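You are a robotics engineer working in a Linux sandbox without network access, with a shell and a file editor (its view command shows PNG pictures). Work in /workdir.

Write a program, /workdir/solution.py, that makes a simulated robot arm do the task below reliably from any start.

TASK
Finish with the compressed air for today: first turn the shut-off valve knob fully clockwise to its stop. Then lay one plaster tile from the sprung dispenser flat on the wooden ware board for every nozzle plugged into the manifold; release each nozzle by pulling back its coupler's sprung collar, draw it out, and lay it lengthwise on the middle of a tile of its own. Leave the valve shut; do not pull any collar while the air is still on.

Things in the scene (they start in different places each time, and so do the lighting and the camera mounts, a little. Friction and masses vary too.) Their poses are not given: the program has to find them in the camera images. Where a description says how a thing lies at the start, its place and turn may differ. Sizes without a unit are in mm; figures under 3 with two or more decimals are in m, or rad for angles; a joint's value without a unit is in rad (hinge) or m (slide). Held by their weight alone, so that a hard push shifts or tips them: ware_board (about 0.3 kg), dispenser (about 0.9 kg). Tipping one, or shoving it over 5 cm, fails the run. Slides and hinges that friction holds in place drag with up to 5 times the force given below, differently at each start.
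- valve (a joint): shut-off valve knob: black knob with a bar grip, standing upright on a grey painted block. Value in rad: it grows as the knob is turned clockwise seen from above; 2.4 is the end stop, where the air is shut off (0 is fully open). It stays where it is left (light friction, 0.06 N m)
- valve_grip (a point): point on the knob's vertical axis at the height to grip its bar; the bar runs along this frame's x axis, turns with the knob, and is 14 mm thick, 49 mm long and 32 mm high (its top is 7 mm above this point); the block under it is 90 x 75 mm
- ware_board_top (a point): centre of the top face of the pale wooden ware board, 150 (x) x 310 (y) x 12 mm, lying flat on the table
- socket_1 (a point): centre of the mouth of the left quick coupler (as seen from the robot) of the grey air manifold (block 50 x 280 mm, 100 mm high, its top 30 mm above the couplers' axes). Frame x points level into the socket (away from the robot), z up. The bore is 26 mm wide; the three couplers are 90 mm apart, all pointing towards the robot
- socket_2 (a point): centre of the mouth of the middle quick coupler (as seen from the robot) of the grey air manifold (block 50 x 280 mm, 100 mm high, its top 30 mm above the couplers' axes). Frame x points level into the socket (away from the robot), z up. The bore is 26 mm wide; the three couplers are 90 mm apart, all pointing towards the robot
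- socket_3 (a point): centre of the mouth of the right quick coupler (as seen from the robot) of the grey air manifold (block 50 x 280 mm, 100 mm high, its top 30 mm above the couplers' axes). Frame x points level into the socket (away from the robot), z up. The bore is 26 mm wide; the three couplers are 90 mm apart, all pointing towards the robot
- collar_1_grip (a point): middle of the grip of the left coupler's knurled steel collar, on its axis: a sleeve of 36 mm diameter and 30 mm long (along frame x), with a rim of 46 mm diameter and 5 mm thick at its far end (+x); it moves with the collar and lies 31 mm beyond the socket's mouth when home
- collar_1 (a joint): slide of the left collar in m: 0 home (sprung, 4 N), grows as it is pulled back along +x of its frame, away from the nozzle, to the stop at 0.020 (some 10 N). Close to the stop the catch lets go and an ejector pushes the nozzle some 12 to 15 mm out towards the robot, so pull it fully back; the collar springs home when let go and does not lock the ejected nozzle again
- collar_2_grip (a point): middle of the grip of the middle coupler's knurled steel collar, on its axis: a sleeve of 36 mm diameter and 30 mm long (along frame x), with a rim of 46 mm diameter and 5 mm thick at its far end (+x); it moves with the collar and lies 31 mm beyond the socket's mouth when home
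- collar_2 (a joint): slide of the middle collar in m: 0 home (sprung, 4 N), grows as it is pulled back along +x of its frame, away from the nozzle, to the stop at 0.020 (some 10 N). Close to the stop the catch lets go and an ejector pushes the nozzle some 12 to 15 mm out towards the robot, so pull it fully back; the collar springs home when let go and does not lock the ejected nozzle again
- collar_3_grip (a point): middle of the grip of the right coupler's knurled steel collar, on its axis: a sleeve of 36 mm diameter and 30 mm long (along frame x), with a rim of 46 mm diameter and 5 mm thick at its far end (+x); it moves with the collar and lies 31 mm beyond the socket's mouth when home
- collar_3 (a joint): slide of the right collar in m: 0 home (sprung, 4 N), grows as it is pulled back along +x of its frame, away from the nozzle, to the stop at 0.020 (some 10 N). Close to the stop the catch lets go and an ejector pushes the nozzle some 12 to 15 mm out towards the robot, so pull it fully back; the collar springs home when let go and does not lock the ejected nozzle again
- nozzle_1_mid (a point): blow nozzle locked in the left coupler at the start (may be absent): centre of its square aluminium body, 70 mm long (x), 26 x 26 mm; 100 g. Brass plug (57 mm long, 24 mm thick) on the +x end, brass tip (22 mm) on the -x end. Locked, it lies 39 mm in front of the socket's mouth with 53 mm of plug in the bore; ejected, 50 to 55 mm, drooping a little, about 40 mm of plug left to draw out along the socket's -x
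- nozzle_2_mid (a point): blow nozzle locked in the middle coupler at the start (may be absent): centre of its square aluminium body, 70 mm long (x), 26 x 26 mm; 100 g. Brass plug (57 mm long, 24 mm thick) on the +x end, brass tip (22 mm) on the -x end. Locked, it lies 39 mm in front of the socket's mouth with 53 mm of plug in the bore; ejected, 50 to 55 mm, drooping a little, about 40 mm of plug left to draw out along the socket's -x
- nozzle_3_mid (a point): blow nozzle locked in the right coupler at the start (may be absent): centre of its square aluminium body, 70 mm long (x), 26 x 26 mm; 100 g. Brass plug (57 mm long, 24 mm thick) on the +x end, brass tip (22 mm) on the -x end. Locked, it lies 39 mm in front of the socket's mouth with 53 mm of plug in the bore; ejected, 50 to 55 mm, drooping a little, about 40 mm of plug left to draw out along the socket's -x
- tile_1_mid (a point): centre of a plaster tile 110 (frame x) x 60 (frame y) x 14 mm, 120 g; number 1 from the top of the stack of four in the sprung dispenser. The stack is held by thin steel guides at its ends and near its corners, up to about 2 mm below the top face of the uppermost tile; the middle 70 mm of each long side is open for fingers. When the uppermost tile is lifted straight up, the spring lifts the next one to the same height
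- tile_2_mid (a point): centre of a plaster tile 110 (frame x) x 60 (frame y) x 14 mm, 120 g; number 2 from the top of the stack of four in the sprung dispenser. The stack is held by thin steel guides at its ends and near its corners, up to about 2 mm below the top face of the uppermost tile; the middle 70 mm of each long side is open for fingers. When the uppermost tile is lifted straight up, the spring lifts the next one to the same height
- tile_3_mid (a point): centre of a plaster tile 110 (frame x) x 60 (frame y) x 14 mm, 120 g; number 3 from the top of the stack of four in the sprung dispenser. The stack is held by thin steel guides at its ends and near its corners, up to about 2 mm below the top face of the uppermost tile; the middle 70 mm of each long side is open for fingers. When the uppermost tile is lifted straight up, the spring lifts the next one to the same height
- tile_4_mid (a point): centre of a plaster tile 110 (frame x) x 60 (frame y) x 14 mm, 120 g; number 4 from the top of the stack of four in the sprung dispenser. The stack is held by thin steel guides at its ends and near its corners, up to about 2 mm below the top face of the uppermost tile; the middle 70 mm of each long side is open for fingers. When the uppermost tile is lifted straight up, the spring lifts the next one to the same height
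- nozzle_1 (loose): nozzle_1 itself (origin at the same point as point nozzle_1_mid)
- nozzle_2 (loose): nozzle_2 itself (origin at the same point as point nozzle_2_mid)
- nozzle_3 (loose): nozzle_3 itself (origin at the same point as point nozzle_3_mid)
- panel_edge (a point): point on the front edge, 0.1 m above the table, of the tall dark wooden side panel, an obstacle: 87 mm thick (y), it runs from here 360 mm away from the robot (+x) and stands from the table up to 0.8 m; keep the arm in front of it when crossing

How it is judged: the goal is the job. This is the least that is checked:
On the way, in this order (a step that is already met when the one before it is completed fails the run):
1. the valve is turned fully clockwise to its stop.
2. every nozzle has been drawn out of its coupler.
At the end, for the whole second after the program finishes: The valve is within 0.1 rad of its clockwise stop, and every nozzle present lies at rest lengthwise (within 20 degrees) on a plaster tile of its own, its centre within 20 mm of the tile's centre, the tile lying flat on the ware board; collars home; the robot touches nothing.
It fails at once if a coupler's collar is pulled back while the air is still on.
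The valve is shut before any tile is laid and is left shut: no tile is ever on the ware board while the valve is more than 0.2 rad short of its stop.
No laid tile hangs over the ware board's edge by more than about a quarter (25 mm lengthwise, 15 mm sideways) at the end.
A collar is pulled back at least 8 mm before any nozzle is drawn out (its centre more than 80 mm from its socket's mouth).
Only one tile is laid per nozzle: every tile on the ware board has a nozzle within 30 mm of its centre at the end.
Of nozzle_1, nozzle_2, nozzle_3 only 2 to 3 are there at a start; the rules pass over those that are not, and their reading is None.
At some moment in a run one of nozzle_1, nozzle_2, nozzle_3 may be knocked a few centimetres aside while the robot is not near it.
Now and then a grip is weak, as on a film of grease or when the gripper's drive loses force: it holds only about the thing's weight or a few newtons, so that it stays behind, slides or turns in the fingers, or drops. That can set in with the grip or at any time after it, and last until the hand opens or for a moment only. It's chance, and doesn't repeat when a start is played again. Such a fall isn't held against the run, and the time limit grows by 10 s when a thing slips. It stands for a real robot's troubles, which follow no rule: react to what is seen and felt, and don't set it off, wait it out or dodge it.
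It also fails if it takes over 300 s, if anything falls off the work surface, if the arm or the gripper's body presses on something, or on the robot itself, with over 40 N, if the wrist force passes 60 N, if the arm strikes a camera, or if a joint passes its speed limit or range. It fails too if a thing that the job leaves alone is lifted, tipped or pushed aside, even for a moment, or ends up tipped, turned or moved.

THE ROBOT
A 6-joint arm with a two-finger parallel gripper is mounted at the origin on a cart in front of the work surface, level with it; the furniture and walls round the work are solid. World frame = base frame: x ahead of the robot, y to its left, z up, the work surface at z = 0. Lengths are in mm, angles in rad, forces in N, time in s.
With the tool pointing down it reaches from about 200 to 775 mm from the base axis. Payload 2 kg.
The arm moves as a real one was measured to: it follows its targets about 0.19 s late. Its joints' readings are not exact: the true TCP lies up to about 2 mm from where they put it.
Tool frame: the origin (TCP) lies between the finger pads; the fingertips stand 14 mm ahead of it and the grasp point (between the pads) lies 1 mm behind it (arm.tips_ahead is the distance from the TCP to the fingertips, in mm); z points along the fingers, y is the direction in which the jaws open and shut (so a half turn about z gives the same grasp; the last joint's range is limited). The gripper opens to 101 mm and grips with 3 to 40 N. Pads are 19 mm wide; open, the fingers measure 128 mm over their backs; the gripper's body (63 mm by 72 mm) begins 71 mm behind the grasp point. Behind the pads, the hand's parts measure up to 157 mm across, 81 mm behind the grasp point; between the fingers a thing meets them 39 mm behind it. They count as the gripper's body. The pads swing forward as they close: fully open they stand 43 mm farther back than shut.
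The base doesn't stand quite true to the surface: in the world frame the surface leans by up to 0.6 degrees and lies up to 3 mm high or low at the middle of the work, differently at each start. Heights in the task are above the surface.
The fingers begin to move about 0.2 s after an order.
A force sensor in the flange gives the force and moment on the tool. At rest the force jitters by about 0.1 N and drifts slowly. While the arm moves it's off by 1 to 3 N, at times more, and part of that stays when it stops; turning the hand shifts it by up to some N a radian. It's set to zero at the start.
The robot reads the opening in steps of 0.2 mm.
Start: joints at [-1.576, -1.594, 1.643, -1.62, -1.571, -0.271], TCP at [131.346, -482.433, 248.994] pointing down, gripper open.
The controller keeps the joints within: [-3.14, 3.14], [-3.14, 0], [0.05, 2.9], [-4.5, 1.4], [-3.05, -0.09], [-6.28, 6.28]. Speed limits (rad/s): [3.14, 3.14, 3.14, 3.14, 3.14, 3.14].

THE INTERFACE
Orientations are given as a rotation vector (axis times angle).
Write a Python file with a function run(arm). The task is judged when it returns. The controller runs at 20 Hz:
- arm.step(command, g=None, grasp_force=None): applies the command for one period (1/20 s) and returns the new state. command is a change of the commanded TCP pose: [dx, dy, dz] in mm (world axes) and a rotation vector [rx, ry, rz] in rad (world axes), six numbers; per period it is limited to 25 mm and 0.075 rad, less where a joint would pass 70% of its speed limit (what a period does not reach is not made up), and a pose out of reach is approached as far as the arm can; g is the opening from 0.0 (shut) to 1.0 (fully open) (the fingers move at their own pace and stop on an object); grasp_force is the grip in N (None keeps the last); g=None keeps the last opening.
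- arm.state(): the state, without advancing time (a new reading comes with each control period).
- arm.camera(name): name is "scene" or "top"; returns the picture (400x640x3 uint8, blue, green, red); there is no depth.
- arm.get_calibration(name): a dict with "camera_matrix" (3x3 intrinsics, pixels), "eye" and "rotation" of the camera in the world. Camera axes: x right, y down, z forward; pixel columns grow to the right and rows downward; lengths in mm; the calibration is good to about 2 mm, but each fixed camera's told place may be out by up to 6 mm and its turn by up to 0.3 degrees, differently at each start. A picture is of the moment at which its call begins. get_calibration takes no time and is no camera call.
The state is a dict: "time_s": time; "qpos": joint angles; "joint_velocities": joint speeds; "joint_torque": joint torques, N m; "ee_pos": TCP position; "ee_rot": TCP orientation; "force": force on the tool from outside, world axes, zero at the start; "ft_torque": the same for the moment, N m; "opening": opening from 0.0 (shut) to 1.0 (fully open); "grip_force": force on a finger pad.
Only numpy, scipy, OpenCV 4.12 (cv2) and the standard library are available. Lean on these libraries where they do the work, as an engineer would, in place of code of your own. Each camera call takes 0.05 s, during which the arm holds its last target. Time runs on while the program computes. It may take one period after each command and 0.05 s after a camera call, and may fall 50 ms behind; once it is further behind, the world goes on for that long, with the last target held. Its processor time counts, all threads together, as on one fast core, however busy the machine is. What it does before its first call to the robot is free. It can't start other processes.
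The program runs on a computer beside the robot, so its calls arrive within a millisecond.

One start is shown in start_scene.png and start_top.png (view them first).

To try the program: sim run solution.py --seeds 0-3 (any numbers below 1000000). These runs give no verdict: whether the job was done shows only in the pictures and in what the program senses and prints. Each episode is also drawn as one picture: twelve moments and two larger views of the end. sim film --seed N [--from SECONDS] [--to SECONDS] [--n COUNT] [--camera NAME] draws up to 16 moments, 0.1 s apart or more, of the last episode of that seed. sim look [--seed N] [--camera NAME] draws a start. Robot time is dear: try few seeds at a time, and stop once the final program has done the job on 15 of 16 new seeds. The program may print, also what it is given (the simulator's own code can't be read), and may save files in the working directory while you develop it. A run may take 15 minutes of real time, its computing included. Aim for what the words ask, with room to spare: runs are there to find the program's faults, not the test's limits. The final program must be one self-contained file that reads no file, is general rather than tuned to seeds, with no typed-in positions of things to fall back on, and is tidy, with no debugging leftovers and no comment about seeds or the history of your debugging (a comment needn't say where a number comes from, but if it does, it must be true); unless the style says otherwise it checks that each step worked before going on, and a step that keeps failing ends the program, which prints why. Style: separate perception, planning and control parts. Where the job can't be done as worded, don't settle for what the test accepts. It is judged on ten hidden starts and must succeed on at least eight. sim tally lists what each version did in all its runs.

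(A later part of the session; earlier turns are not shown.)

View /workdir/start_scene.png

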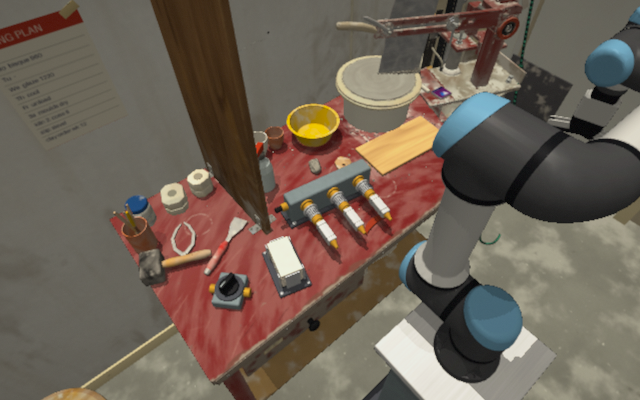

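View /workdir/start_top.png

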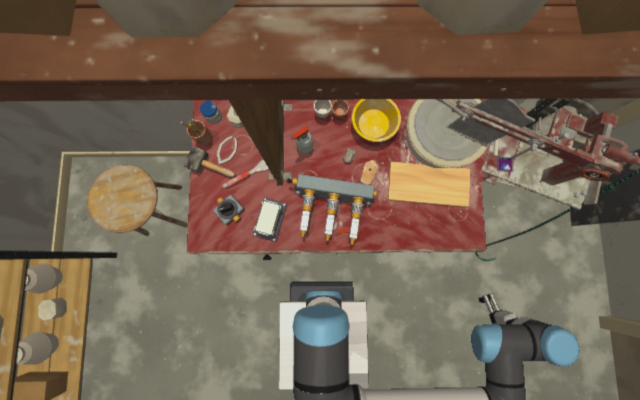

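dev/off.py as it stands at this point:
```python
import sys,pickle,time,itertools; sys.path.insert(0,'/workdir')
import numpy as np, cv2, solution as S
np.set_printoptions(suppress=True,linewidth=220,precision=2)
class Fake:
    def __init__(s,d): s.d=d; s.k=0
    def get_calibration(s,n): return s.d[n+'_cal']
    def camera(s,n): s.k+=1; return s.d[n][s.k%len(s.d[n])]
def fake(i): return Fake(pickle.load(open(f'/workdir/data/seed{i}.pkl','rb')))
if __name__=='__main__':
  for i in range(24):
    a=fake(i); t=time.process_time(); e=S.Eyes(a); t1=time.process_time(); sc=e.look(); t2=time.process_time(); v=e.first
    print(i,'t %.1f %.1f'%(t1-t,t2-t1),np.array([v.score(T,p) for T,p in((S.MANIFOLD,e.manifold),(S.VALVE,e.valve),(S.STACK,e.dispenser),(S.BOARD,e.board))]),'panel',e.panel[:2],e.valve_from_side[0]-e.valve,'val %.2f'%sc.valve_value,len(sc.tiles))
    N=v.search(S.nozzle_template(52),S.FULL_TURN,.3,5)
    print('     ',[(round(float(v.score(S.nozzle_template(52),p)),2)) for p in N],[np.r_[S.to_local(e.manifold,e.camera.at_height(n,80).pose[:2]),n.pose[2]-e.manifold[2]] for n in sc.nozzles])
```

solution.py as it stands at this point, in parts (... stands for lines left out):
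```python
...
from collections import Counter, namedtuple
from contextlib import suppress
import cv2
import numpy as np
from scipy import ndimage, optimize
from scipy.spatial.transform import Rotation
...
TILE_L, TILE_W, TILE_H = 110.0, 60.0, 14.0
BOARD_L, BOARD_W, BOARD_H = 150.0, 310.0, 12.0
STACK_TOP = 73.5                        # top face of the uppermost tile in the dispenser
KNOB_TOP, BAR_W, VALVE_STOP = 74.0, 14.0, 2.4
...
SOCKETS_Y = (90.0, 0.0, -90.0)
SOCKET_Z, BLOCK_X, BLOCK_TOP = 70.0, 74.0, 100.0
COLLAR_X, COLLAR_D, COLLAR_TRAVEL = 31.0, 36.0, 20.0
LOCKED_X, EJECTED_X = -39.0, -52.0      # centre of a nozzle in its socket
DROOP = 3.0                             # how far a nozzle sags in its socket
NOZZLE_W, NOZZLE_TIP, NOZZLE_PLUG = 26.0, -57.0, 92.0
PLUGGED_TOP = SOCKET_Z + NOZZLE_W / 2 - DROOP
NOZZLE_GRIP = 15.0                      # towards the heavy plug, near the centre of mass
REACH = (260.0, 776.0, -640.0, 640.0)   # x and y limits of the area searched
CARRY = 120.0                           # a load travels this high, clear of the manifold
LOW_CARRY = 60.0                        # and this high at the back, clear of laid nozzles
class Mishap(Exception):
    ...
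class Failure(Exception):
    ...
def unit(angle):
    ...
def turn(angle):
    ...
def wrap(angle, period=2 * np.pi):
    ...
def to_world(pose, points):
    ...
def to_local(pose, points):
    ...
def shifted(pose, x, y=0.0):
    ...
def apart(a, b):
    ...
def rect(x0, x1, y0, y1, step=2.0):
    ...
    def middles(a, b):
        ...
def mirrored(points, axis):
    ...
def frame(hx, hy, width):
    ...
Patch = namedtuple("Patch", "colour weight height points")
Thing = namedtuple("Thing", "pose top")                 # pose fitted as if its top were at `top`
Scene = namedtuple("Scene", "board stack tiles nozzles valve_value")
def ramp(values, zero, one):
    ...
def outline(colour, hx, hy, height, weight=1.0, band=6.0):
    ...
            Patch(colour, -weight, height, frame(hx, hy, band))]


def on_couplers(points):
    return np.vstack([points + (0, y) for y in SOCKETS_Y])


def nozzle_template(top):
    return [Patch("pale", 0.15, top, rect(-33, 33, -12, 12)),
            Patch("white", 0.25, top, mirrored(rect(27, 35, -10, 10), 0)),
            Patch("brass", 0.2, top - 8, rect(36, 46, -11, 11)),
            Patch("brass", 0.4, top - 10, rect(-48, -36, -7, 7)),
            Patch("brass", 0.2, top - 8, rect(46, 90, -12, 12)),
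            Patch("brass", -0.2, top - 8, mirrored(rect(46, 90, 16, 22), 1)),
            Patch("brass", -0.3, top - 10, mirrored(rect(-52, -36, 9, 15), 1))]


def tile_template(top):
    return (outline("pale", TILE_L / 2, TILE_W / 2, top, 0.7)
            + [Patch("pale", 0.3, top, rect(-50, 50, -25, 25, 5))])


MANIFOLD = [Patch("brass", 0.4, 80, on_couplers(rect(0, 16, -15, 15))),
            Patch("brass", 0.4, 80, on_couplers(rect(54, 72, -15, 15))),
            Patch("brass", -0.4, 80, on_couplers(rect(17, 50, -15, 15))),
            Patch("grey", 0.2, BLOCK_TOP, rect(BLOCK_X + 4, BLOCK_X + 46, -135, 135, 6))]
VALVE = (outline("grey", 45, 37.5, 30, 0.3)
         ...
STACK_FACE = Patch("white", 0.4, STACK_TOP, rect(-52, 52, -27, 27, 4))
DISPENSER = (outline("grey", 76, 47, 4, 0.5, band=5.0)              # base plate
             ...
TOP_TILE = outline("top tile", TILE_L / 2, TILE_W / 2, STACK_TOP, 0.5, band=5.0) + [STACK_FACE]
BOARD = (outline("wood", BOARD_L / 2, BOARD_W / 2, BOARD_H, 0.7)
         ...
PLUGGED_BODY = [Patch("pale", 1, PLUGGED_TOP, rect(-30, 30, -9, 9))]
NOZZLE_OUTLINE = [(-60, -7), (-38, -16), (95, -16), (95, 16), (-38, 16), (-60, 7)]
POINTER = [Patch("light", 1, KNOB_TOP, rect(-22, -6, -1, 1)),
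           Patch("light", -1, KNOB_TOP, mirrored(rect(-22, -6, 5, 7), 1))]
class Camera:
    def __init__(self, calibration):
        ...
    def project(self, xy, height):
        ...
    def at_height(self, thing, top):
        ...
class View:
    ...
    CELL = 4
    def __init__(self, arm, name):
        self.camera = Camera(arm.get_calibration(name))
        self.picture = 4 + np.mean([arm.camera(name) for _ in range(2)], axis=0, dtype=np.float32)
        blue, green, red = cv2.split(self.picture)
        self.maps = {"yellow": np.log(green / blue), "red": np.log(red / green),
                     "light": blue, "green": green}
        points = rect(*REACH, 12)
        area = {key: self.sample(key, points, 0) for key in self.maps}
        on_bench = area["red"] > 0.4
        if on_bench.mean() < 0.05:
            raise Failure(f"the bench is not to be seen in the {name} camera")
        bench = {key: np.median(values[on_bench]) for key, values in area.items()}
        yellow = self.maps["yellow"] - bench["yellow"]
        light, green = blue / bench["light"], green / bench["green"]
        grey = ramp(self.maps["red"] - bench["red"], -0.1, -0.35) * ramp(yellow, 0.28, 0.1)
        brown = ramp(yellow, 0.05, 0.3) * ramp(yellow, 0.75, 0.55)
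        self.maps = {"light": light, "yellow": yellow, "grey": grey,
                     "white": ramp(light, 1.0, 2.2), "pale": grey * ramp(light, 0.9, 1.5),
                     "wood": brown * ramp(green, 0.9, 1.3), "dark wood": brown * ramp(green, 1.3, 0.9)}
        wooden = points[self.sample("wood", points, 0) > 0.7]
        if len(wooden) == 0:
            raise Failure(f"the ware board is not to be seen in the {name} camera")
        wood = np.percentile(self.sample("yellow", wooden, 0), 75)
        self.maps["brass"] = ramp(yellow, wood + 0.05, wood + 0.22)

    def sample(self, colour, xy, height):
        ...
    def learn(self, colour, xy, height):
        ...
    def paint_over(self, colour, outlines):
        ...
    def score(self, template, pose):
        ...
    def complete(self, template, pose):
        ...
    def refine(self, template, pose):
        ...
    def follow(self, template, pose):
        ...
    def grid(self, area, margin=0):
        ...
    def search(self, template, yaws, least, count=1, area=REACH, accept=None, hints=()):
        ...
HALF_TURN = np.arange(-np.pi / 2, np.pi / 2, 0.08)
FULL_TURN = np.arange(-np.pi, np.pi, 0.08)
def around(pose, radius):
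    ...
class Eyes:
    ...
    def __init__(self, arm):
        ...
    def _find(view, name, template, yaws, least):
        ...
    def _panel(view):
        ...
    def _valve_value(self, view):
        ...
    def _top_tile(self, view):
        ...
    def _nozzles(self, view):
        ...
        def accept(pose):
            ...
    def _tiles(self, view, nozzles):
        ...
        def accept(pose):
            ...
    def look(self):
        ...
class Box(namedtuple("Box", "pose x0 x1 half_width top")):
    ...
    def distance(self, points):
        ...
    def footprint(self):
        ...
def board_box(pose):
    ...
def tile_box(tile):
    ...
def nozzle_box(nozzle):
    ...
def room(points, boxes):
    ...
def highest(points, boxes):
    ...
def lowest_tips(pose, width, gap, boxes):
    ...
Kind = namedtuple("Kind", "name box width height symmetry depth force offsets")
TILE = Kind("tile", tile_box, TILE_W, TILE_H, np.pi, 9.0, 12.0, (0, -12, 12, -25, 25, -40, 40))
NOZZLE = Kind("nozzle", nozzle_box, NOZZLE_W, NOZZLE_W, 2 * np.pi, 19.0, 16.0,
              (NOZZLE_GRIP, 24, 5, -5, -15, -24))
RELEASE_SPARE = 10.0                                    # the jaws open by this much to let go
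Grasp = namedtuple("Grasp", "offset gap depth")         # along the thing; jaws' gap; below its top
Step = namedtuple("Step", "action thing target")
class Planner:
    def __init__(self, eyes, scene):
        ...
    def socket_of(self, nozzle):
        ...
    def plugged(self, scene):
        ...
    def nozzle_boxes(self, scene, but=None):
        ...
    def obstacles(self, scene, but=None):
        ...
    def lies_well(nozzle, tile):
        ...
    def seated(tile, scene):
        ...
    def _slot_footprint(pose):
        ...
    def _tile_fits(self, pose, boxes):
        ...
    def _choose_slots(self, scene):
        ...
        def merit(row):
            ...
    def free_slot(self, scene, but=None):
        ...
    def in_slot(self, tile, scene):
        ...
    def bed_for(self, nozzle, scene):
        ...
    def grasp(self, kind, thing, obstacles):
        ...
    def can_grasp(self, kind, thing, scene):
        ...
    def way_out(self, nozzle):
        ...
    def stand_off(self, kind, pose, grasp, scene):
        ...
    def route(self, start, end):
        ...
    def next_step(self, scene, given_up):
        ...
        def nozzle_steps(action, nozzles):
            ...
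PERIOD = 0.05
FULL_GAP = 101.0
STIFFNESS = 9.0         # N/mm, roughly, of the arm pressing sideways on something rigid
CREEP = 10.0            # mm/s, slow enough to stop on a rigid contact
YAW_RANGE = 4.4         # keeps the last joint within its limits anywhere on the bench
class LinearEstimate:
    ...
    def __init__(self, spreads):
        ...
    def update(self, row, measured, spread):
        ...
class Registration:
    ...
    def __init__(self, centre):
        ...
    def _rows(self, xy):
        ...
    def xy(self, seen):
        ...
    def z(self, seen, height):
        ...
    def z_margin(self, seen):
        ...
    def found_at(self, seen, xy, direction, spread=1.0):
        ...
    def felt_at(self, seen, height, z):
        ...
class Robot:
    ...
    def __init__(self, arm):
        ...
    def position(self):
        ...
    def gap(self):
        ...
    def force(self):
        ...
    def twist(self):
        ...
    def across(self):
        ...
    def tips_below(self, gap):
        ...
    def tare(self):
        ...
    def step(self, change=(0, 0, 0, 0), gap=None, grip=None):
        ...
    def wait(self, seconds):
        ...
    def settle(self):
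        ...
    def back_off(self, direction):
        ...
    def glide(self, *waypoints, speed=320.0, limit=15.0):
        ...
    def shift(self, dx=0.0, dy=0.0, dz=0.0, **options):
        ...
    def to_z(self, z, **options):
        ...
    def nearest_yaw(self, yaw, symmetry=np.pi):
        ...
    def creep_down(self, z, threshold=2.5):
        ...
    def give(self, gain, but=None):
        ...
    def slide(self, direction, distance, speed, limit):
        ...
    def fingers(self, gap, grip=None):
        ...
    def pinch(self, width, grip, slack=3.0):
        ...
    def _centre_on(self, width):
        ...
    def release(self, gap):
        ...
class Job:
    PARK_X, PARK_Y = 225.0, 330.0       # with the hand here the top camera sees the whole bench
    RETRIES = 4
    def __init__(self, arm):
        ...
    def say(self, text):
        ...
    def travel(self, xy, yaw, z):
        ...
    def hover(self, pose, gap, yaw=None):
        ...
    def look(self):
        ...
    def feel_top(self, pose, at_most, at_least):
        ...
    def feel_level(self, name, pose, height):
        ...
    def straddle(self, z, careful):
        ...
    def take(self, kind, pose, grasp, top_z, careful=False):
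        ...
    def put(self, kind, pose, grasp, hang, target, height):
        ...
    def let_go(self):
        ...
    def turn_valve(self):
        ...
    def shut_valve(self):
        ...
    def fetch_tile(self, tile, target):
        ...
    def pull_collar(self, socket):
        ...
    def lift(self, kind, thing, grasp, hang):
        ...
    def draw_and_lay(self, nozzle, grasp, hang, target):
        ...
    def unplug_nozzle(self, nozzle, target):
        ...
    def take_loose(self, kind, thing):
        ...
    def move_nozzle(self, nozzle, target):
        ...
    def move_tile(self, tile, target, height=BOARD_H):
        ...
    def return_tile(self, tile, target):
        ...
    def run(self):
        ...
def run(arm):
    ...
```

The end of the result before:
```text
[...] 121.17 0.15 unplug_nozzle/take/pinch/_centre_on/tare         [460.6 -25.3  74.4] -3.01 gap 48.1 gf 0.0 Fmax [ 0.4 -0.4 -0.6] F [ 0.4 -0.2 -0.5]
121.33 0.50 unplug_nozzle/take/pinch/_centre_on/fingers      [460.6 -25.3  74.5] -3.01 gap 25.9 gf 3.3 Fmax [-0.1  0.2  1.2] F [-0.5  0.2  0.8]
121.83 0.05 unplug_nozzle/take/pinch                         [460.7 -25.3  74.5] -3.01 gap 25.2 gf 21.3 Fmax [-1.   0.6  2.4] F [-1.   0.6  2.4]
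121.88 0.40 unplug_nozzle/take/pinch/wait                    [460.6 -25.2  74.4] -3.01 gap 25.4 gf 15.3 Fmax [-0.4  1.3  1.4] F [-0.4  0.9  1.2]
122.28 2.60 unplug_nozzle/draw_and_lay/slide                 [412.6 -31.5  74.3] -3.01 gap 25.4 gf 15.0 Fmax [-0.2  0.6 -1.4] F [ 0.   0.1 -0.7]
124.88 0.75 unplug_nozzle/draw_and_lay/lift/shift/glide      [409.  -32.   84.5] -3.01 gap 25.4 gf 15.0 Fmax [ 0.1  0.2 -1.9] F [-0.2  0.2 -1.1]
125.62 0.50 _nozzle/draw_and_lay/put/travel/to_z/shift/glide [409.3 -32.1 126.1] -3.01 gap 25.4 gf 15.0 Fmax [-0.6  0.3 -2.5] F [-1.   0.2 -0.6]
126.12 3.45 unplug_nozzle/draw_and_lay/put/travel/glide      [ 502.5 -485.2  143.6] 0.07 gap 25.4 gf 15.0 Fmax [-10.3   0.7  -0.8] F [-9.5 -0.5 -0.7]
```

```bash
cd /workdir/dev && cat > pics2.py <<'E'
from off import *
from lib import ortho,Cam
rows=[]
for a in sys.argv[1:]:
    f,t,cx,cy=a.split(','); D=pickle.load(open(f,'rb')); t=float(t)
    class One:
        def __init__(s,im): s.im=im
        def get_calibration(s,n): return D['cal'][n]
        def camera(s,n): return s.im
    cam=Cam(D['cal']['top'])
    n,tt,im=min([p for p in D['pics'] if p[0]=='top'],key=lambda p:abs(p[1]-t)); v=S.View(One(im),'top')
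    o=lambda m:ortho(m,cam,(float(cx),float(cy)),30,130,170,1.15)
    g=lambda k,s=1:np.uint8(np.clip(o(np.dstack([v.maps[k]*s]*3).astype(np.float32)),0,1)*255)
    rows.append(np.hstack([o(im),g('grey'),g('pale'),g('brass'),g('yellow')]))
cv2.imwrite('/tmp/a.png',np.vstack(rows))
E
python3 pics2.py ../data/run_740734318517.pkl,56,560,-440 ../data/run_740734318517.pkl,86,560,-440 ../data/run_740734318517.pkl,137,560,-440 ../data/run_761144094676.pkl,151,440,-350; cat lib.py; ls ../data/run_*
```

View /tmp/a.png

```text
import pickle,cv2,numpy as np
from scipy.spatial.transform import Rotation as Rot
class Cam:
    def __init__(s,c): s.K=c['camera_matrix']; s.e=np.array(c['eye'],float); s.R=Rot.from_rotvec(c['rotation']).as_matrix()
    def proj(s,P):
        q=(np.asarray(P,float)-s.e)@s.R; return q[...,:2]/q[...,2:]*s.K[0,0]+s.K[:2,2]
    def back(s,uv,z):
        uv=np.asarray(uv,float); d=np.concatenate([(uv-s.K[:2,2])/s.K[0,0],np.ones(uv.shape[:-1]+(1,))],-1)@s.R.T
        return s.e+d*((z-s.e[2])/d[...,2:])
def load(i):
    d=pickle.load(open(f'/workdir/data/seed{i}.pkl','rb'))
    return {n:(np.mean(d[n],0).astype(np.float32),Cam(d[n+'_cal'])) for n in('top','scene')}
def ortho(im,cam,c,z,hx,hy,res):
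    xs=c[0]+np.arange(hx,-hx,-res); ys=c[1]+np.arange(hy,-hy,-res)
    X,Y=np.meshgrid(xs,ys,indexing='ij'); uv=cam.proj(np.stack([X,Y,np.full_like(X,z)],-1)).astype(np.float32)
    return cv2.remap(im,uv[...,0],uv[...,1],cv2.INTER_CUBIC)
../data/run_134429013510.pkl
../data/run_148207524497.pkl
../data/run_235575011108.pkl
../data/run_29919644680.pkl
../data/run_721295785373.pkl
../data/run_740734318517.pkl
../data/run_761144094676.pkl
../data/run_771576757599.pkl
../data/run_793944347495.pkl
../data/run_834565968520.pkl
../data/run_864821291860.pkl
../data/run_93131736292.pkl
../data/run_935658706494.pkl
```

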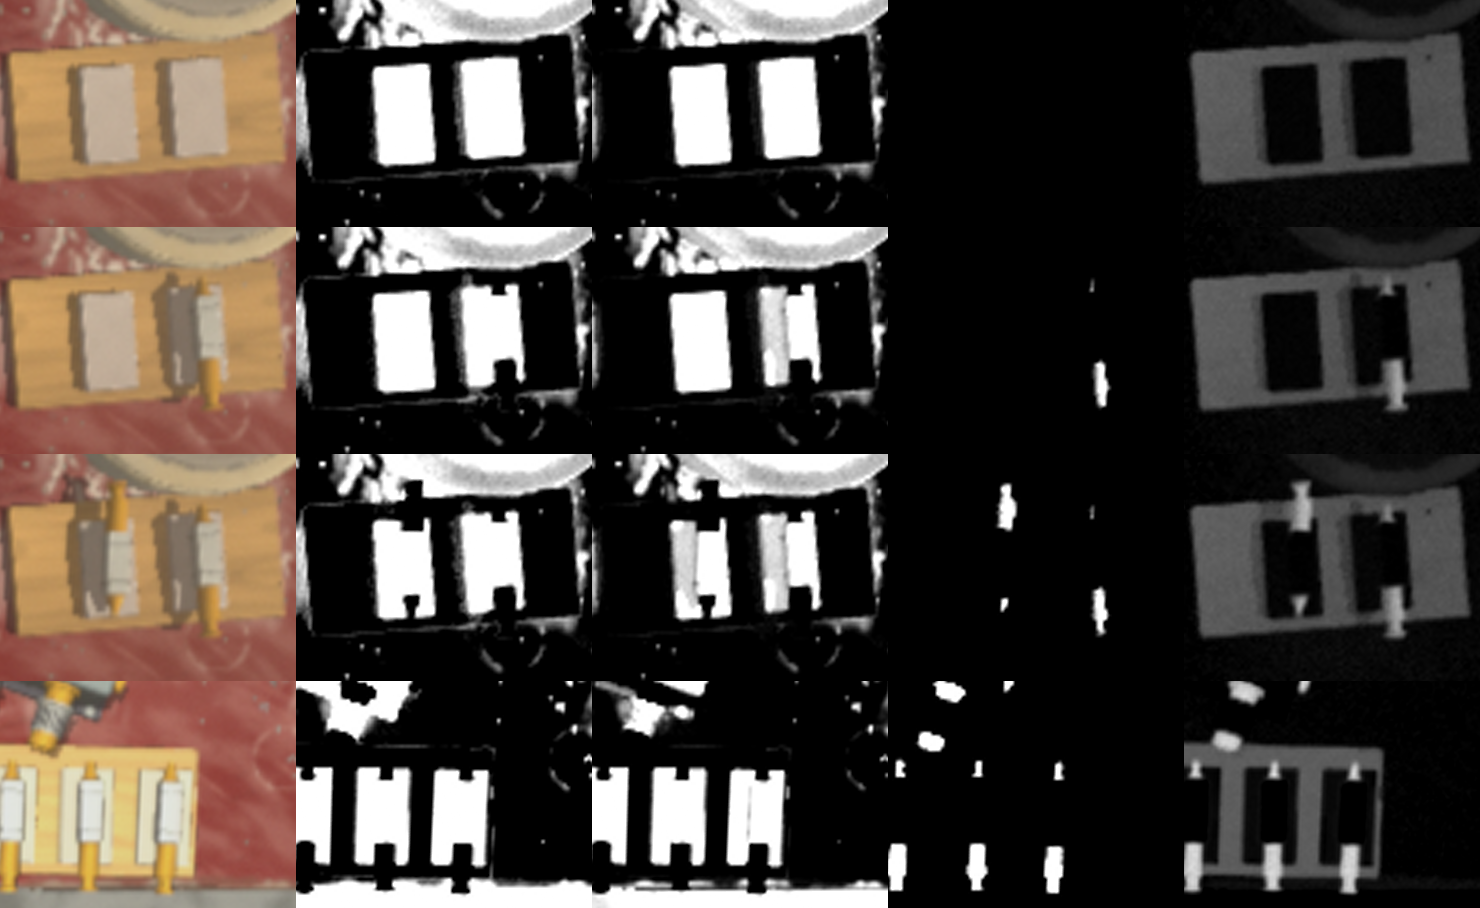

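```bash
cd /workdir && python3 - <<'E'
s=open('solution.py').read()
old=s[s.index("def nozzle_template(top):"):s.index("def tile_template(top):")]
new='''def nozzle_template(top):
    return [Patch("pale", 0.15, top, rect(-33, 33, -12, 12)),                       # body
            Patch("white", 0.25, top, mirrored(rect(27, 35, -10, 10), 0)),
            Patch("brass", 0.25, top - 8, rect(36, 46, -11, 11)),                   # plug
            Patch("brass", 0.2, top - 8, rect(46, 90, -12, 12)),
            Patch("brass", -0.2, top - 8, mirrored(rect(46, 90, 16, 22), 1)),
            Patch("yellowish", 0.3, top - 10, rect(-48, -36, -7, 7)),               # tip
            Patch("brass", -0.2, top - 10, mirrored(rect(-52, -36, 9, 15), 1)),
            Patch("brass", -0.3, top - 10, rect(-86, -62, -10, 10))]


'''
s=s.replace(old,new)
s=s.replace('''self.maps = {"light": light, "yellow": yellow, "grey": grey,
''','''self.maps = {"light": light, "yellow": yellow, "yellowish": ramp(yellow, 0.15, 0.45), "grey": grey,
''')
open('solution.py','w').write(s)
E
cat > dev/margins.py <<'E'
from off import *
import glob
from multiprocessing import Pool
class Rep:
    def __init__(s,D): s.D=D; s.k=0
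    def get_calibration(s,n): return s.D['cal'][n]
    def camera(s,n): s.k+=1; assert s.D['pics'][s.k-1][0]==n; return s.D['pics'][s.k-1][2]
T=S.nozzle_template(52)
def info(e,v,sc):
    acc=lambda p: v.complete(T,p) or v.score(T,p)>e.first.score(T,p)+.35
    c=v.search(T,S.FULL_TURN,.25,8,accept=acc)
    fp=max([v.score(T,p) for p in c if all(S.apart(p,n.pose)>22 for n in sc.nozzles)],default=0)
    ns=[v.score(T,n.pose) for n in sc.nozzles]; fl=[v.refine(T,n.pose+[0,0,np.pi])[0] for n in sc.nozzles]
    return 'N%d/%d min %.2f flipmargin %.2f fp %.2f'%(len(ns),len(e.plugged),min(ns,default=0),min(np.subtract(ns,fl),default=0),fp)
def run(f):
    out=[f]
    if isinstance(f,int):
        e=S.Eyes(fake(f)); sc=e.look(); P=S.Planner(e,sc); return '%d %s %s'%(f,info(e,e.first,sc),['%d:%.0f'%P.socket_of(n) for n in P.plugged(sc)])
    D=pickle.load(open(f,'rb')); a=Rep(D); e=S.Eyes(a); sc=e.look(); P=S.Planner(e,sc)
    while a.k<len(D['pics']):
        k=a.k; sc=e.look(); a.k=k; v=S.View(a,'top'); i=info(e,v,sc); e._tiles(v,sc.nozzles)
        TT=S.tile_template(26); face=S.rect(-50,50,-25,25,5)
        c=v.search(TT,S.HALF_TURN,.25,8,accept=lambda p:e.first.sample("pale",S.to_world(p,face),26).mean()<.55 and S.apart(p,e.dispenser)>45)
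        fp=max([v.score(TT,p) for p in c if all(S.apart(p,n.pose)>22 for n in sc.tiles)],default=0)
        try: st=P.next_step(sc,[]); st=st and st.action
        except S.Mishap as m: st=str(m)
        loc=lambda t:np.r_[S.to_local(sc.board,t.pose[:2]),t.pose[2]-sc.board[2]]
        out.append(' '.join(map(str,(' %3.0f'%D['pics'][k][1],i,'T',np.array([v.score(TT,t.pose) for t in sc.tiles]),'fp %.2f'%fp,*[loc(n).round(1) for n in sc.nozzles if not P.socket_of(n)],st))))
    return '\n'.join(out)
jobs=list(range(64)) if sys.argv[1]=='s' else sys.argv[1:]
for r in Pool(4).map(run,jobs): print(r)
E
cd dev; OMP_NUM_THREADS=1 python3 margins.py ../data/run_*.pkl
```

```bash
cd /workdir/dev; OMP_NUM_THREADS=1 python3 margins.py s
```

```text
../data/run_134429013510.pkl
  18 N3/3 min 0.84 flipmargin 0.13 fp 0.78 T [] fp 0.00 fetch tile
  37 N3/3 min 0.84 flipmargin 0.13 fp 0.78 T [0.8] fp 0.00 unplug nozzle
  52 N3/3 min 0.83 flipmargin 0.11 fp 0.77 T [0.82 0.8 ] fp 0.48 unplug nozzle
  67 N3/3 min 0.84 flipmargin 0.12 fp 0.78 T [0.83 0.82 0.8 ] fp 0.48 unplug nozzle
  93 N3/3 min 0.85 flipmargin 0.14 fp 0.78 T [0.83 0.82 0.73] fp 0.48 [ -13.  -101.3    0. ] unplug nozzle
 114 N3/3 min 0.89 flipmargin 0.22 fp 0.78 T [0.83 0.74 0.73] fp 0.48 [ -13.  -101.3    0. ] [-12.  -17.8   0. ] unplug nozzle
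 136 N3/3 min 0.95 flipmargin 0.40 fp 0.78 T [0.75 0.74 0.73] fp 0.46 [ -13.  -101.4    0. ] [-12.1 -17.7   0. ] [-11.7  65.2   0. ] None
../data/run_148207524497.pkl
  18 N2/2 min 0.87 flipmargin 0.16 fp 0.68 T [] fp 0.00 fetch tile
  34 N2/2 min 0.87 flipmargin 0.16 fp 0.68 T [0.79] fp 0.00 fetch tile
  49 N2/2 min 0.87 flipmargin 0.16 fp 0.68 T [0.8  0.79] fp 0.00 unplug nozzle
  69 N2/2 min 0.88 flipmargin 0.17 fp 0.68 T [0.8  0.79] fp 0.00 unplug nozzle
  84 N2/2 min 0.87 flipmargin 0.16 fp 0.77 T [0.8  0.72] fp 0.00 [ -1.9 -55.2   0. ] unplug nozzle
 107 N2/2 min 0.97 flipmargin 0.44 fp 0.77 T [0.75 0.72] fp 0.00 [ -1.9 -55.2   0. ] [-5.6 48.   0. ] None
../data/run_235575011108.pkl
  18 N3/3 min 0.84 flipmargin 0.17 fp 0.67 T [] fp 0.00 fetch tile
  36 N3/3 min 0.83 flipmargin 0.16 fp 0.67 T [0.8] fp 0.00 fetch tile
  51 N3/3 min 0.83 flipmargin 0.16 fp 0.67 T [0.81 0.8 ] fp 0.00 fetch tile
  66 N3/3 min 0.83 flipmargin 0.16 fp 0.67 T [0.81 0.81 0.79] fp 0.00 unplug nozzle
  90 N3/3 min 0.83 flipmargin 0.17 fp 0.67 T [0.82 0.81 0.73] fp 0.00 [  -2.6 -105.3    0. ] unplug nozzle
 108 N3/3 min 0.83 flipmargin 0.17 fp 0.67 T [0.81 0.81 0.73] fp 0.00 [  -2.5 -105.2    0. ] unplug nozzle
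 122 N3/3 min 0.83 flipmargin 0.17 fp 0.72 T [0.82 0.75 0.72] fp 0.00 [ 0.3 -1.7  0. ] [  -2.5 -105.2    0. ] unplug nozzle
 144 N3/3 min 0.93 flipmargin 0.41 fp 0.71 T [0.76 0.74 0.72] fp 0.00 [ 0.4 -1.6  0. ] [  -2.5 -105.3    0. ] [ -3.6 100.7   0. ] None
../data/run_29919644680.pkl
  17 N2/2 min 0.84 flipmargin 0.13 fp 0.66 T [] fp 0.00 fetch tile
  36 N2/2 min 0.84 flipmargin 0.13 fp 0.66 T [0.78] fp 0.00 fetch tile
  52 N2/2 min 0.84 flipmargin 0.10 fp 0.66 T [0.81 0.78] fp 0.47 unplug nozzle
  68 N2/2 min 0.88 flipmargin 0.20 fp 0.66 T [0.81 0.78] fp 0.47 unplug nozzle
  87 N2/2 min 0.87 flipmargin 0.20 fp 0.76 T [0.79 0.7 ] fp 0.47 [-6.2  1.3 -0.1] move nozzle
 109 N2/2 min 0.87 flipmargin 0.20 fp 0.74 T [0.79 0.74] fp 0.46 [-5.5 50.6  0. ] unplug nozzle
 128 N2/2 min 0.97 flipmargin 0.42 fp 0.74 T [0.79 0.71] fp 0.47 [-162.2   47.3   -0.2] [-3.2 68.  -0.7] move nozzle
 150 N2/2 min 0.96 flipmargin 0.38 fp 0.75 T [0.79 0.73] fp 0.47 [-162.3   47.3   -0.2] [-5.7 50.9  0. ] move nozzle
 165 N2/2 min 0.97 flipmargin 0.40 fp 0.75 T [0.79 0.73] fp 0.47 [-162.    46.2   -0.2] [-5.8 50.8  0. ] move nozzle
 180 N2/2 min 0.98 flipmargin 0.41 fp 0.75 T [0.79 0.73] fp 0.47 [-161.9   45.7   -0.2] [-6.1 50.6  0. ] move nozzle
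 207 N2/2 min 0.98 flipmargin 0.44 fp 0.75 T [0.74 0.73] fp 0.00 [-6.  50.6  0. ] [-19.5 -41.8   0. ] move nozzle
 228 N2/2 min 0.93 flipmargin 0.40 fp 0.75 T [0.74 0.72] fp 0.00 [-6.  50.6  0. ] [ -4.9 -49.3   0. ] None
../data/run_721295785373.pkl
  18 N2/2 min 0.87 flipmargin 0.16 fp 0.62 T [] fp 0.00 fetch tile
  31 N2/2 min 0.87 flipmargin 0.16 fp 0.61 T [0.71] fp 0.00 fetch tile
  55 N2/2 min 0.87 flipmargin 0.16 fp 0.62 T [0.8  0.71] fp 0.00 fetch tile
  78 N2/2 min 0.87 flipmargin 0.17 fp 0.62 T [0.8  0.8  0.71] fp 0.00 unplug nozzle
 105 N2/2 min 0.88 flipmargin 0.18 fp 0.58 T [0.8  0.8  0.71] fp 0.00 [  1.9 210.5   0.2] unplug nozzle
 138 N2/2 min 0.99 flipmargin 0.47 fp 0.82 T [0.8  0.73 0.71] fp 0.00 [  1.9 210.5   0.2] [-10.9 -51.1  -3.1] move nozzle
 161 N2/2 min 0.99 flipmargin 0.48 fp 0.82 T [0.74 0.73 0.71] fp 0.00 [-12.6  48.8  -3.1] [-10.9 -51.   -3.1] None
 162 N2/2 min 0.99 flipmargin 0.48 fp 0.82 T [0.75 0.73 0.71] fp 0.00 [-12.6  48.8  -3.1] [-10.9 -51.1  -3.1] None
../data/run_740734318517.pkl
  18 N2/2 min 0.86 flipmargin 0.17 fp 0.65 T [] fp 0.00 fetch tile
  38 N2/2 min 0.86 flipmargin 0.17 fp 0.66 T [0.71] fp 0.00 fetch tile
  56 N2/2 min 0.86 flipmargin 0.17 fp 0.66 T [0.73 0.7 ] fp 0.00 unplug nozzle
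  86 N2/2 min 0.73 flipmargin 0.20 fp 0.66 T [0.73] fp 0.00 [ -0.5 -60.5  -3.1] move nozzle
 111 N2/2 min 0.86 flipmargin 0.20 fp 0.66 T [0.7] fp 0.50 [-3.4 42.4 -0.1] move nozzle
 137 N2/2 min 0.74 flipmargin 0.22 fp 0.65 T [] fp 0.50 [-3.4 42.7 -0.1] [ -0.5 -59.8  -3.1] a nozzle has no free tile, and none can be laid
 139 N2/2 min 0.74 flipmargin 0.21 fp 0.65 T [] fp 0.50 [-3.4 42.4 -0.1] [ -0.6 -59.8  -3.1] a nozzle has no free tile, and none can be laid
 140 N2/2 min 0.73 flipmargin 0.21 fp 0.66 T [] fp 0.50 [-3.3 42.4 -0.1] [ -0.5 -59.8  -3.1] a nozzle has no free tile, and none can be laid
 141 N2/2 min 0.74 flipmargin 0.22 fp 0.66 T [] fp 0.50 [-3.5 42.7 -0.1] [ -0.6 -59.8  -3.1] a nozzle has no free tile, and none can be laid
 142 N2/2 min 0.73 flipmargin 0.21 fp 0.65 T [] fp 0.50 [-3.3 42.4 -0.1] [ -0.6 -59.9  -3.1] a nozzle has no free tile, and none can be laid
../data/run_761144094676.pkl
  18 N3/3 min 0.86 flipmargin 0.15 fp 0.65 T [] fp 0.00 fetch tile
  37 N3/3 min 0.86 flipmargin 0.15 fp 0.65 T [0.84] fp 0.00 fetch tile
  53 N3/3 min 0.86 flipmargin 0.15 fp 0.65 T [0.83 0.8 ] fp 0.43 unplug nozzle
  83 N3/3 min 0.86 flipmargin 0.15 fp 0.74 T [0.8  0.77] fp 0.42 [  -2.2 -115.3    3.1] fetch tile
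 100 N3/3 min 0.86 flipmargin 0.15 fp 0.75 T [0.86 0.81 0.77] fp 0.43 [  -2.  -115.5    3.1] unplug nozzle
 125 N3/3 min 0.87 flipmargin 0.21 fp 0.75 T [0.86 0.77 0.76] fp 0.43 [ -2.5 -25.8  -3.1] [  -2.  -115.5    3.1] unplug nozzle
 151 N3/3 min 0.92 flipmargin 0.40 fp 0.77 T [0.79 0.77 0.76] fp 0.00 [ -2.5 -26.   -3.1] [-4.7 64.6 -3.1] [  -2.  -115.5    3.1] None
 152 N3/3 min 0.92 flipmargin 0.40 fp 0.77 T [0.79 0.76 0.76] fp 0.00 [ -2.5 -26.1  -3.1] [-4.7 64.6 -3.1] [  -2.1 -115.4    3.1] None
../data/run_771576757599.pkl
  17 N2/2 min 0.84 flipmargin 0.13 fp 0.66 T [] fp 0.00 fetch tile
  29 N2/2 min 0.84 flipmargin 0.13 fp 0.66 T [] fp 0.00 fetch tile
  48 N2/2 min 0.84 flipmargin 0.10 fp 0.67 T [0.76] fp 0.00 move tile
  71 N2/2 min 0.83 flipmargin 0.10 fp 0.67 T [0.78] fp 0.00 fetch tile
  94 N2/2 min 0.84 flipmargin 0.10 fp 0.67 T [0.8  0.78] fp 0.47 unplug nozzle
 122 N2/2 min 0.87 flipmargin 0.20 fp 0.66 T [0.8  0.78] fp 0.47 [-115.9  113.     1.3] move nozzle
 145 N2/2 min 0.88 flipmargin 0.21 fp 0.75 T [0.78 0.74] fp 0.46 [-6.5 48.8  3.1] unplug nozzle
 177 N2/2 min 0.95 flipmargin 0.43 fp 0.75 T [0.75 0.72] fp 0.46 [ -1.8 -53.2   3.1] [-6.5 48.8  3.1] None
 178 N2/2 min 0.95 flipmargin 0.43 fp 0.75 T [0.75 0.72] fp 0.46 [ -1.8 -53.2   3.1] [-6.6 48.8  3.1] None
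../data/run_793944347495.pkl
  20 N2/2 min 0.84 flipmargin 0.20 fp 0.00 T [] fp 0.00 fetch tile
  38 N2/2 min 0.84 flipmargin 0.19 fp 0.00 T [0.84] fp 0.00 fetch tile
  52 N2/2 min 0.84 flipmargin 0.18 fp 0.00 T [0.84 0.84] fp 0.00 unplug nozzle
  78 N2/2 min 0.86 flipmargin 0.20 fp 0.77 T [0.84 0.75] fp 0.00 [ -2.1 -45.3   0. ] unplug nozzle
 100 N2/2 min 0.92 flipmargin 0.40 fp 0.79 T [0.77 0.77] fp 0.00 [-2.9 55.1  0. ] [ -2.2 -45.3   0. ] None
../data/run_834565968520.pkl
  18 N2/2 min 0.86 flipmargin 0.17 fp 0.65 T [] fp 0.00 fetch tile
  28 N2/2 min 0.86 flipmargin 0.17 fp 0.65 T [] fp 0.00 fetch tile
  35 N2/2 min 0.86 flipmargin 0.19 fp 0.65 T [] fp 0.00 fetch tile
  42 N2/2 min 0.86 flipmargin 0.19 fp 0.65 T [] fp 0.00 fetch tile
  58 N2/2 min 0.86 flipmargin 0.19 fp 0.66 T [0.7] fp 0.00 fetch tile
  69 N2/2 min 0.86 flipmargin 0.17 fp 0.65 T [0.73 0.71] fp 0.00 move tile
 100 N2/2 min 0.86 flipmargin 0.17 fp 0.65 T [0.73 0.69] fp 0.00 unplug nozzle
 139 N2/2 min 0.74 flipmargin 0.20 fp 0.65 T [0.73] fp 0.00 [ 14.9 -61.1  -3.2] move nozzle
 171 N2/2 min 0.66 flipmargin 0.25 fp 0.61 T [0.71] fp 0.00 [  2.3 -72.   -3.2] [ 37.4 188.6   1.5] move nozzle
 196 N2/2 min 0.69 flipmargin 0.07 fp 0.65 T [0.72 0.63] fp 0.45 [   5.7 -119.6   -3.2] [ 18.4 -43.   -3. ] move nozzle
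 213 N2/2 min 0.76 flipmargin 0.21 fp 0.65 T [0.69] fp 0.55 [26.4 13.8 -2.2] [   6.6 -130.8   -3.1] move nozzle
../data/run_864821291860.pkl
  20 N2/2 min 0.89 flipmargin 0.17 fp 0.68 T [] fp 0.00 fetch tile
  39 N2/2 min 0.89 flipmargin 0.17 fp 0.68 T [0.81] fp 0.00 fetch tile
  55 N2/2 min 0.89 flipmargin 0.19 fp 0.68 T [0.81 0.8 ] fp 0.00 unplug nozzle
  83 N2/2 min 0.90 flipmargin 0.23 fp 0.72 T [0.8  0.72] fp 0.00 [-40.9 -49.8  -0. ] move nozzle
 102 N2/2 min 0.90 flipmargin 0.23 fp 0.74 T [0.81 0.74] fp 0.00 [-7.3 52.6 -0. ] unplug nozzle
 126 N2/2 min 1.00 flipmargin 0.46 fp 0.74 T [0.74 0.74] fp 0.00 [ -6.3 -49.7   0. ] [-7.3 52.5 -0. ] None
../data/run_93131736292.pkl
  17 N3/3 min 0.83 flipmargin 0.09 fp 0.77 T [] fp 0.00 fetch tile
  34 N3/3 min 0.83 flipmargin 0.08 fp 0.77 T [0.78] fp 0.00 move tile
  47 N3/3 min 0.83 flipmargin 0.08 fp 0.77 T [0.78 0.77] fp 0.48 move tile
  71 N3/3 min 0.83 flipmargin 0.09 fp 0.78 T [0.77 0.73] fp 0.48 [ -17.1 -117.5   -0. ] move tile
  84 N3/3 min 0.83 flipmargin 0.09 fp 0.78 T [0.8  0.77 0.74] fp 0.48 [ -17.2 -117.5   -0. ] move tile
 105 N3/3 min 0.84 flipmargin 0.12 fp 0.79 T [0.8  0.73 0.71] fp 0.47 [ -17.1 -117.5   -0. ] [-15.7 -34.5   0. ] move tile
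 125 N3/3 min 0.97 flipmargin 0.42 fp 0.80 T [0.73 0.72 0.71] fp 0.00 [ -17.1 -117.4   -0. ] [-15.8 -34.5   0. ] [-15.9  49.1   0. ] None
../data/run_935658706494.pkl
  18 N2/2 min 0.87 flipmargin 0.16 fp 0.62 T [] fp 0.00 fetch tile
  37 N2/2 min 0.87 flipmargin 0.16 fp 0.62 T [0.81] fp 0.00 fetch tile
  54 N2/2 min 0.87 flipmargin 0.16 fp 0.62 T [0.81 0.81] fp 0.00 unplug nozzle
  81 N2/2 min 0.87 flipmargin 0.18 fp 0.82 T [0.74 0.71] fp 0.00 [-48.1   6.4  -0.1] move nozzle
 100 N2/2 min 0.87 flipmargin 0.18 fp 0.81 T [0.81 0.74] fp 0.00 [-12.7  50.7  -0. ] unplug nozzle
 115 N2/2 min 0.95 flipmargin 0.36 fp 0.81 T [0.81 0.74] fp 0.00 [-12.7  50.6  -0. ] unplug nozzle
 128 N2/2 min 0.95 flipmargin 0.36 fp 0.81 T [0.81 0.75] fp 0.00 [-12.7  50.7  -0. ] unplug nozzle
 151 N2/2 min 1.01 flipmargin 0.38 fp 0.89 T [0.73 0.68] fp 0.00 [-8.7  3.7 -0.2] [-12.8  50.7  -0. ] move nozzle
 172 N2/2 min 1.01 flipmargin 0.51 fp 0.81 T [0.74 0.74] fp 0.00 [-11.9 -52.6   0. ] [-12.7  50.7  -0. ] None
```

```text
0 N3/3 min 0.87 flipmargin 0.15 fp 0.50 ['2:-40', '1:-39', '0:-39']
1 N2/2 min 0.84 flipmargin 0.19 fp 0.00 ['1:-40', '0:-40']
2 N2/2 min 0.87 flipmargin 0.16 fp 0.62 ['2:-40', '0:-39']
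3 N2/2 min 0.84 flipmargin 0.13 fp 0.66 ['2:-40', '1:-39']
4 N2/2 min 0.87 flipmargin 0.14 fp 0.66 ['2:-39', '1:-39']
5 N3/3 min 0.87 flipmargin 0.14 fp 0.00 ['2:-39', '1:-39', '0:-39']
6 N3/3 min 0.84 flipmargin 0.17 fp 0.67 ['2:-40', '1:-40', '0:-40']
7 N2/2 min 0.88 flipmargin 0.18 fp 0.72 ['2:-39', '0:-39']
8 N2/2 min 0.84 flipmargin 0.12 fp 0.73 ['2:-39', '1:-39']
9 N3/3 min 0.84 flipmargin 0.13 fp 0.78 ['2:-39', '1:-40', '0:-39']
10 N2/2 min 0.86 flipmargin 0.15 fp 0.64 ['1:-39', '0:-40']
11 N3/3 min 0.86 flipmargin 0.15 fp 0.69 ['2:-38', '1:-38', '0:-39']
12 N3/3 min 0.86 flipmargin 0.16 fp 0.62 ['2:-39', '1:-39', '0:-40']
13 N2/2 min 0.84 flipmargin 0.16 fp 0.74 ['2:-40', '1:-39']
14 N2/2 min 0.89 flipmargin 0.17 fp 0.68 ['2:-38', '1:-39']
15 N2/2 min 0.86 flipmargin 0.18 fp 0.66 ['2:-40', '0:-39']
16 N2/2 min 0.87 flipmargin 0.16 fp 0.68 ['2:-39', '0:-39']
17 N2/2 min 0.85 flipmargin 0.17 fp 0.75 ['2:-40', '0:-39']
18 N2/2 min 0.87 flipmargin 0.17 fp 0.00 ['2:-39', '0:-39']
19 N3/3 min 0.86 flipmargin 0.17 fp 0.65 ['2:-39', '1:-39', '0:-39']
20 N2/2 min 0.86 flipmargin 0.19 fp 0.66 ['2:-39', '0:-39']
21 N3/3 min 0.84 flipmargin 0.11 fp 0.64 ['2:-40', '1:-39', '0:-40']
22 N3/3 min 0.86 flipmargin 0.13 fp 0.66 ['2:-40', '1:-39', '0:-39']
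23 N3/3 min 0.82 flipmargin 0.08 fp 0.77 ['2:-41', '1:-40', '0:-39']
24 N3/3 min 0.82 flipmargin 0.12 fp 0.52 ['2:-40', '1:-40', '0:-40']
25 N2/2 min 0.87 flipmargin 0.21 fp 0.00 ['2:-38', '0:-39']
26 N2/2 min 0.87 flipmargin 0.20 fp 0.62 ['2:-39', '1:-39']
27 N2/2 min 0.86 flipmargin 0.15 fp 0.66 ['2:-39', '0:-39']
28 N3/3 min 0.83 flipmargin 0.14 fp 0.61 ['2:-39', '1:-39', '0:-41']
29 N2/2 min 0.89 flipmargin 0.17 fp 0.71 ['2:-39', '0:-39']
30 N2/2 min 0.82 flipmargin 0.15 fp 0.00 ['1:-38', '0:-40']
31 N3/3 min 0.84 flipmargin 0.16 fp 0.76 ['2:-39', '1:-40', '0:-40']
32 N2/2 min 0.85 flipmargin 0.17 fp 0.63 ['2:-40', '0:-41']
33 N3/3 min 0.86 flipmargin 0.18 fp 0.57 ['2:-39', '1:-39', '0:-39']
34 N3/3 min 0.84 flipmargin 0.18 fp 0.65 ['2:-39', '1:-39', '0:-40']
35 N3/3 min 0.82 flipmargin 0.16 fp 0.52 ['2:-40', '1:-40', '0:-39']
36 N2/2 min 0.85 flipmargin 0.17 fp 0.52 ['2:-40', '1:-39']
37 N2/2 min 0.85 flipmargin 0.17 fp 0.67 ['2:-40', '1:-39']
38 N3/3 min 0.86 flipmargin 0.15 fp 0.66 ['2:-40', '1:-40', '0:-39']
39 N3/3 min 0.84 flipmargin 0.12 fp 0.67 ['2:-39', '1:-40', '0:-40']
40 N2/2 min 0.86 flipmargin 0.17 fp 0.00 ['1:-40', '0:-39']
41 N2/2 min 0.79 flipmargin 0.14 fp 0.75 ['1:-39', '0:-41']
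42 N3/3 min 0.83 flipmargin 0.17 fp 0.73 ['2:-40', '1:-40', '0:-40']
43 N2/2 min 0.82 flipmargin 0.14 fp 0.75 ['2:-40', '1:-39']
44 N2/2 min 0.84 flipmargin 0.17 fp 0.64 ['2:-39', '1:-39']
45 N3/3 min 0.84 flipmargin 0.18 fp 0.77 ['2:-39', '1:-39', '0:-39']
46 N3/3 min 0.85 flipmargin 0.18 fp 0.78 ['2:-39', '1:-39', '0:-40']
47 N3/3 min 0.86 flipmargin 0.16 fp 0.64 ['2:-40', '1:-40', '0:-41']
48 N3/3 min 0.85 flipmargin 0.15 fp 0.69 ['2:-39', '1:-39', '0:-39']
49 N2/2 min 0.84 flipmargin 0.17 fp 0.62 ['2:-39', '1:-39']
50 N2/2 min 0.83 flipmargin 0.14 fp 0.00 ['2:-39', '0:-40']
51 N2/2 min 0.86 flipmargin 0.17 fp 0.70 ['1:-39', '0:-40']
52 N3/3 min 0.86 flipmargin 0.17 fp 0.00 ['2:-39', '1:-39', '0:-39']
53 N2/2 min 0.84 flipmargin 0.13 fp 0.63 ['2:-39', '0:-39']
54 N2/2 min 0.83 flipmargin 0.16 fp 0.49 ['2:-40', '0:-39']
55 N2/2 min 0.84 flipmargin 0.12 fp 0.77 ['2:-40', '1:-38']
56 N3/3 min 0.83 flipmargin 0.08 fp 0.69 ['2:-40', '1:-39', '0:-40']
57 N3/3 min 0.84 flipmargin 0.14 fp 0.60 ['2:-40', '1:-40', '0:-39']
58 N2/2 min 0.83 flipmargin 0.14 fp 0.00 ['1:-39', '0:-39']
59 N3/3 min 0.85 flipmargin 0.19 fp 0.65 ['2:-40', '1:-40', '0:-40']
60 N2/2 min 0.83 flipmargin 0.16 fp 0.72 ['1:-39', '0:-39']
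61 N3/3 min 0.85 flipmargin 0.20 fp 0.56 ['2:-39', '1:-40', '0:-40']
62 N3/3 min 0.85 flipmargin 0.14 fp 0.64 ['2:-39', '1:-40', '0:-40']
63 N3/3 min 0.84 flipmargin 0.14 fp 0.78 ['2:-39', '1:-40', '0:-39']
```

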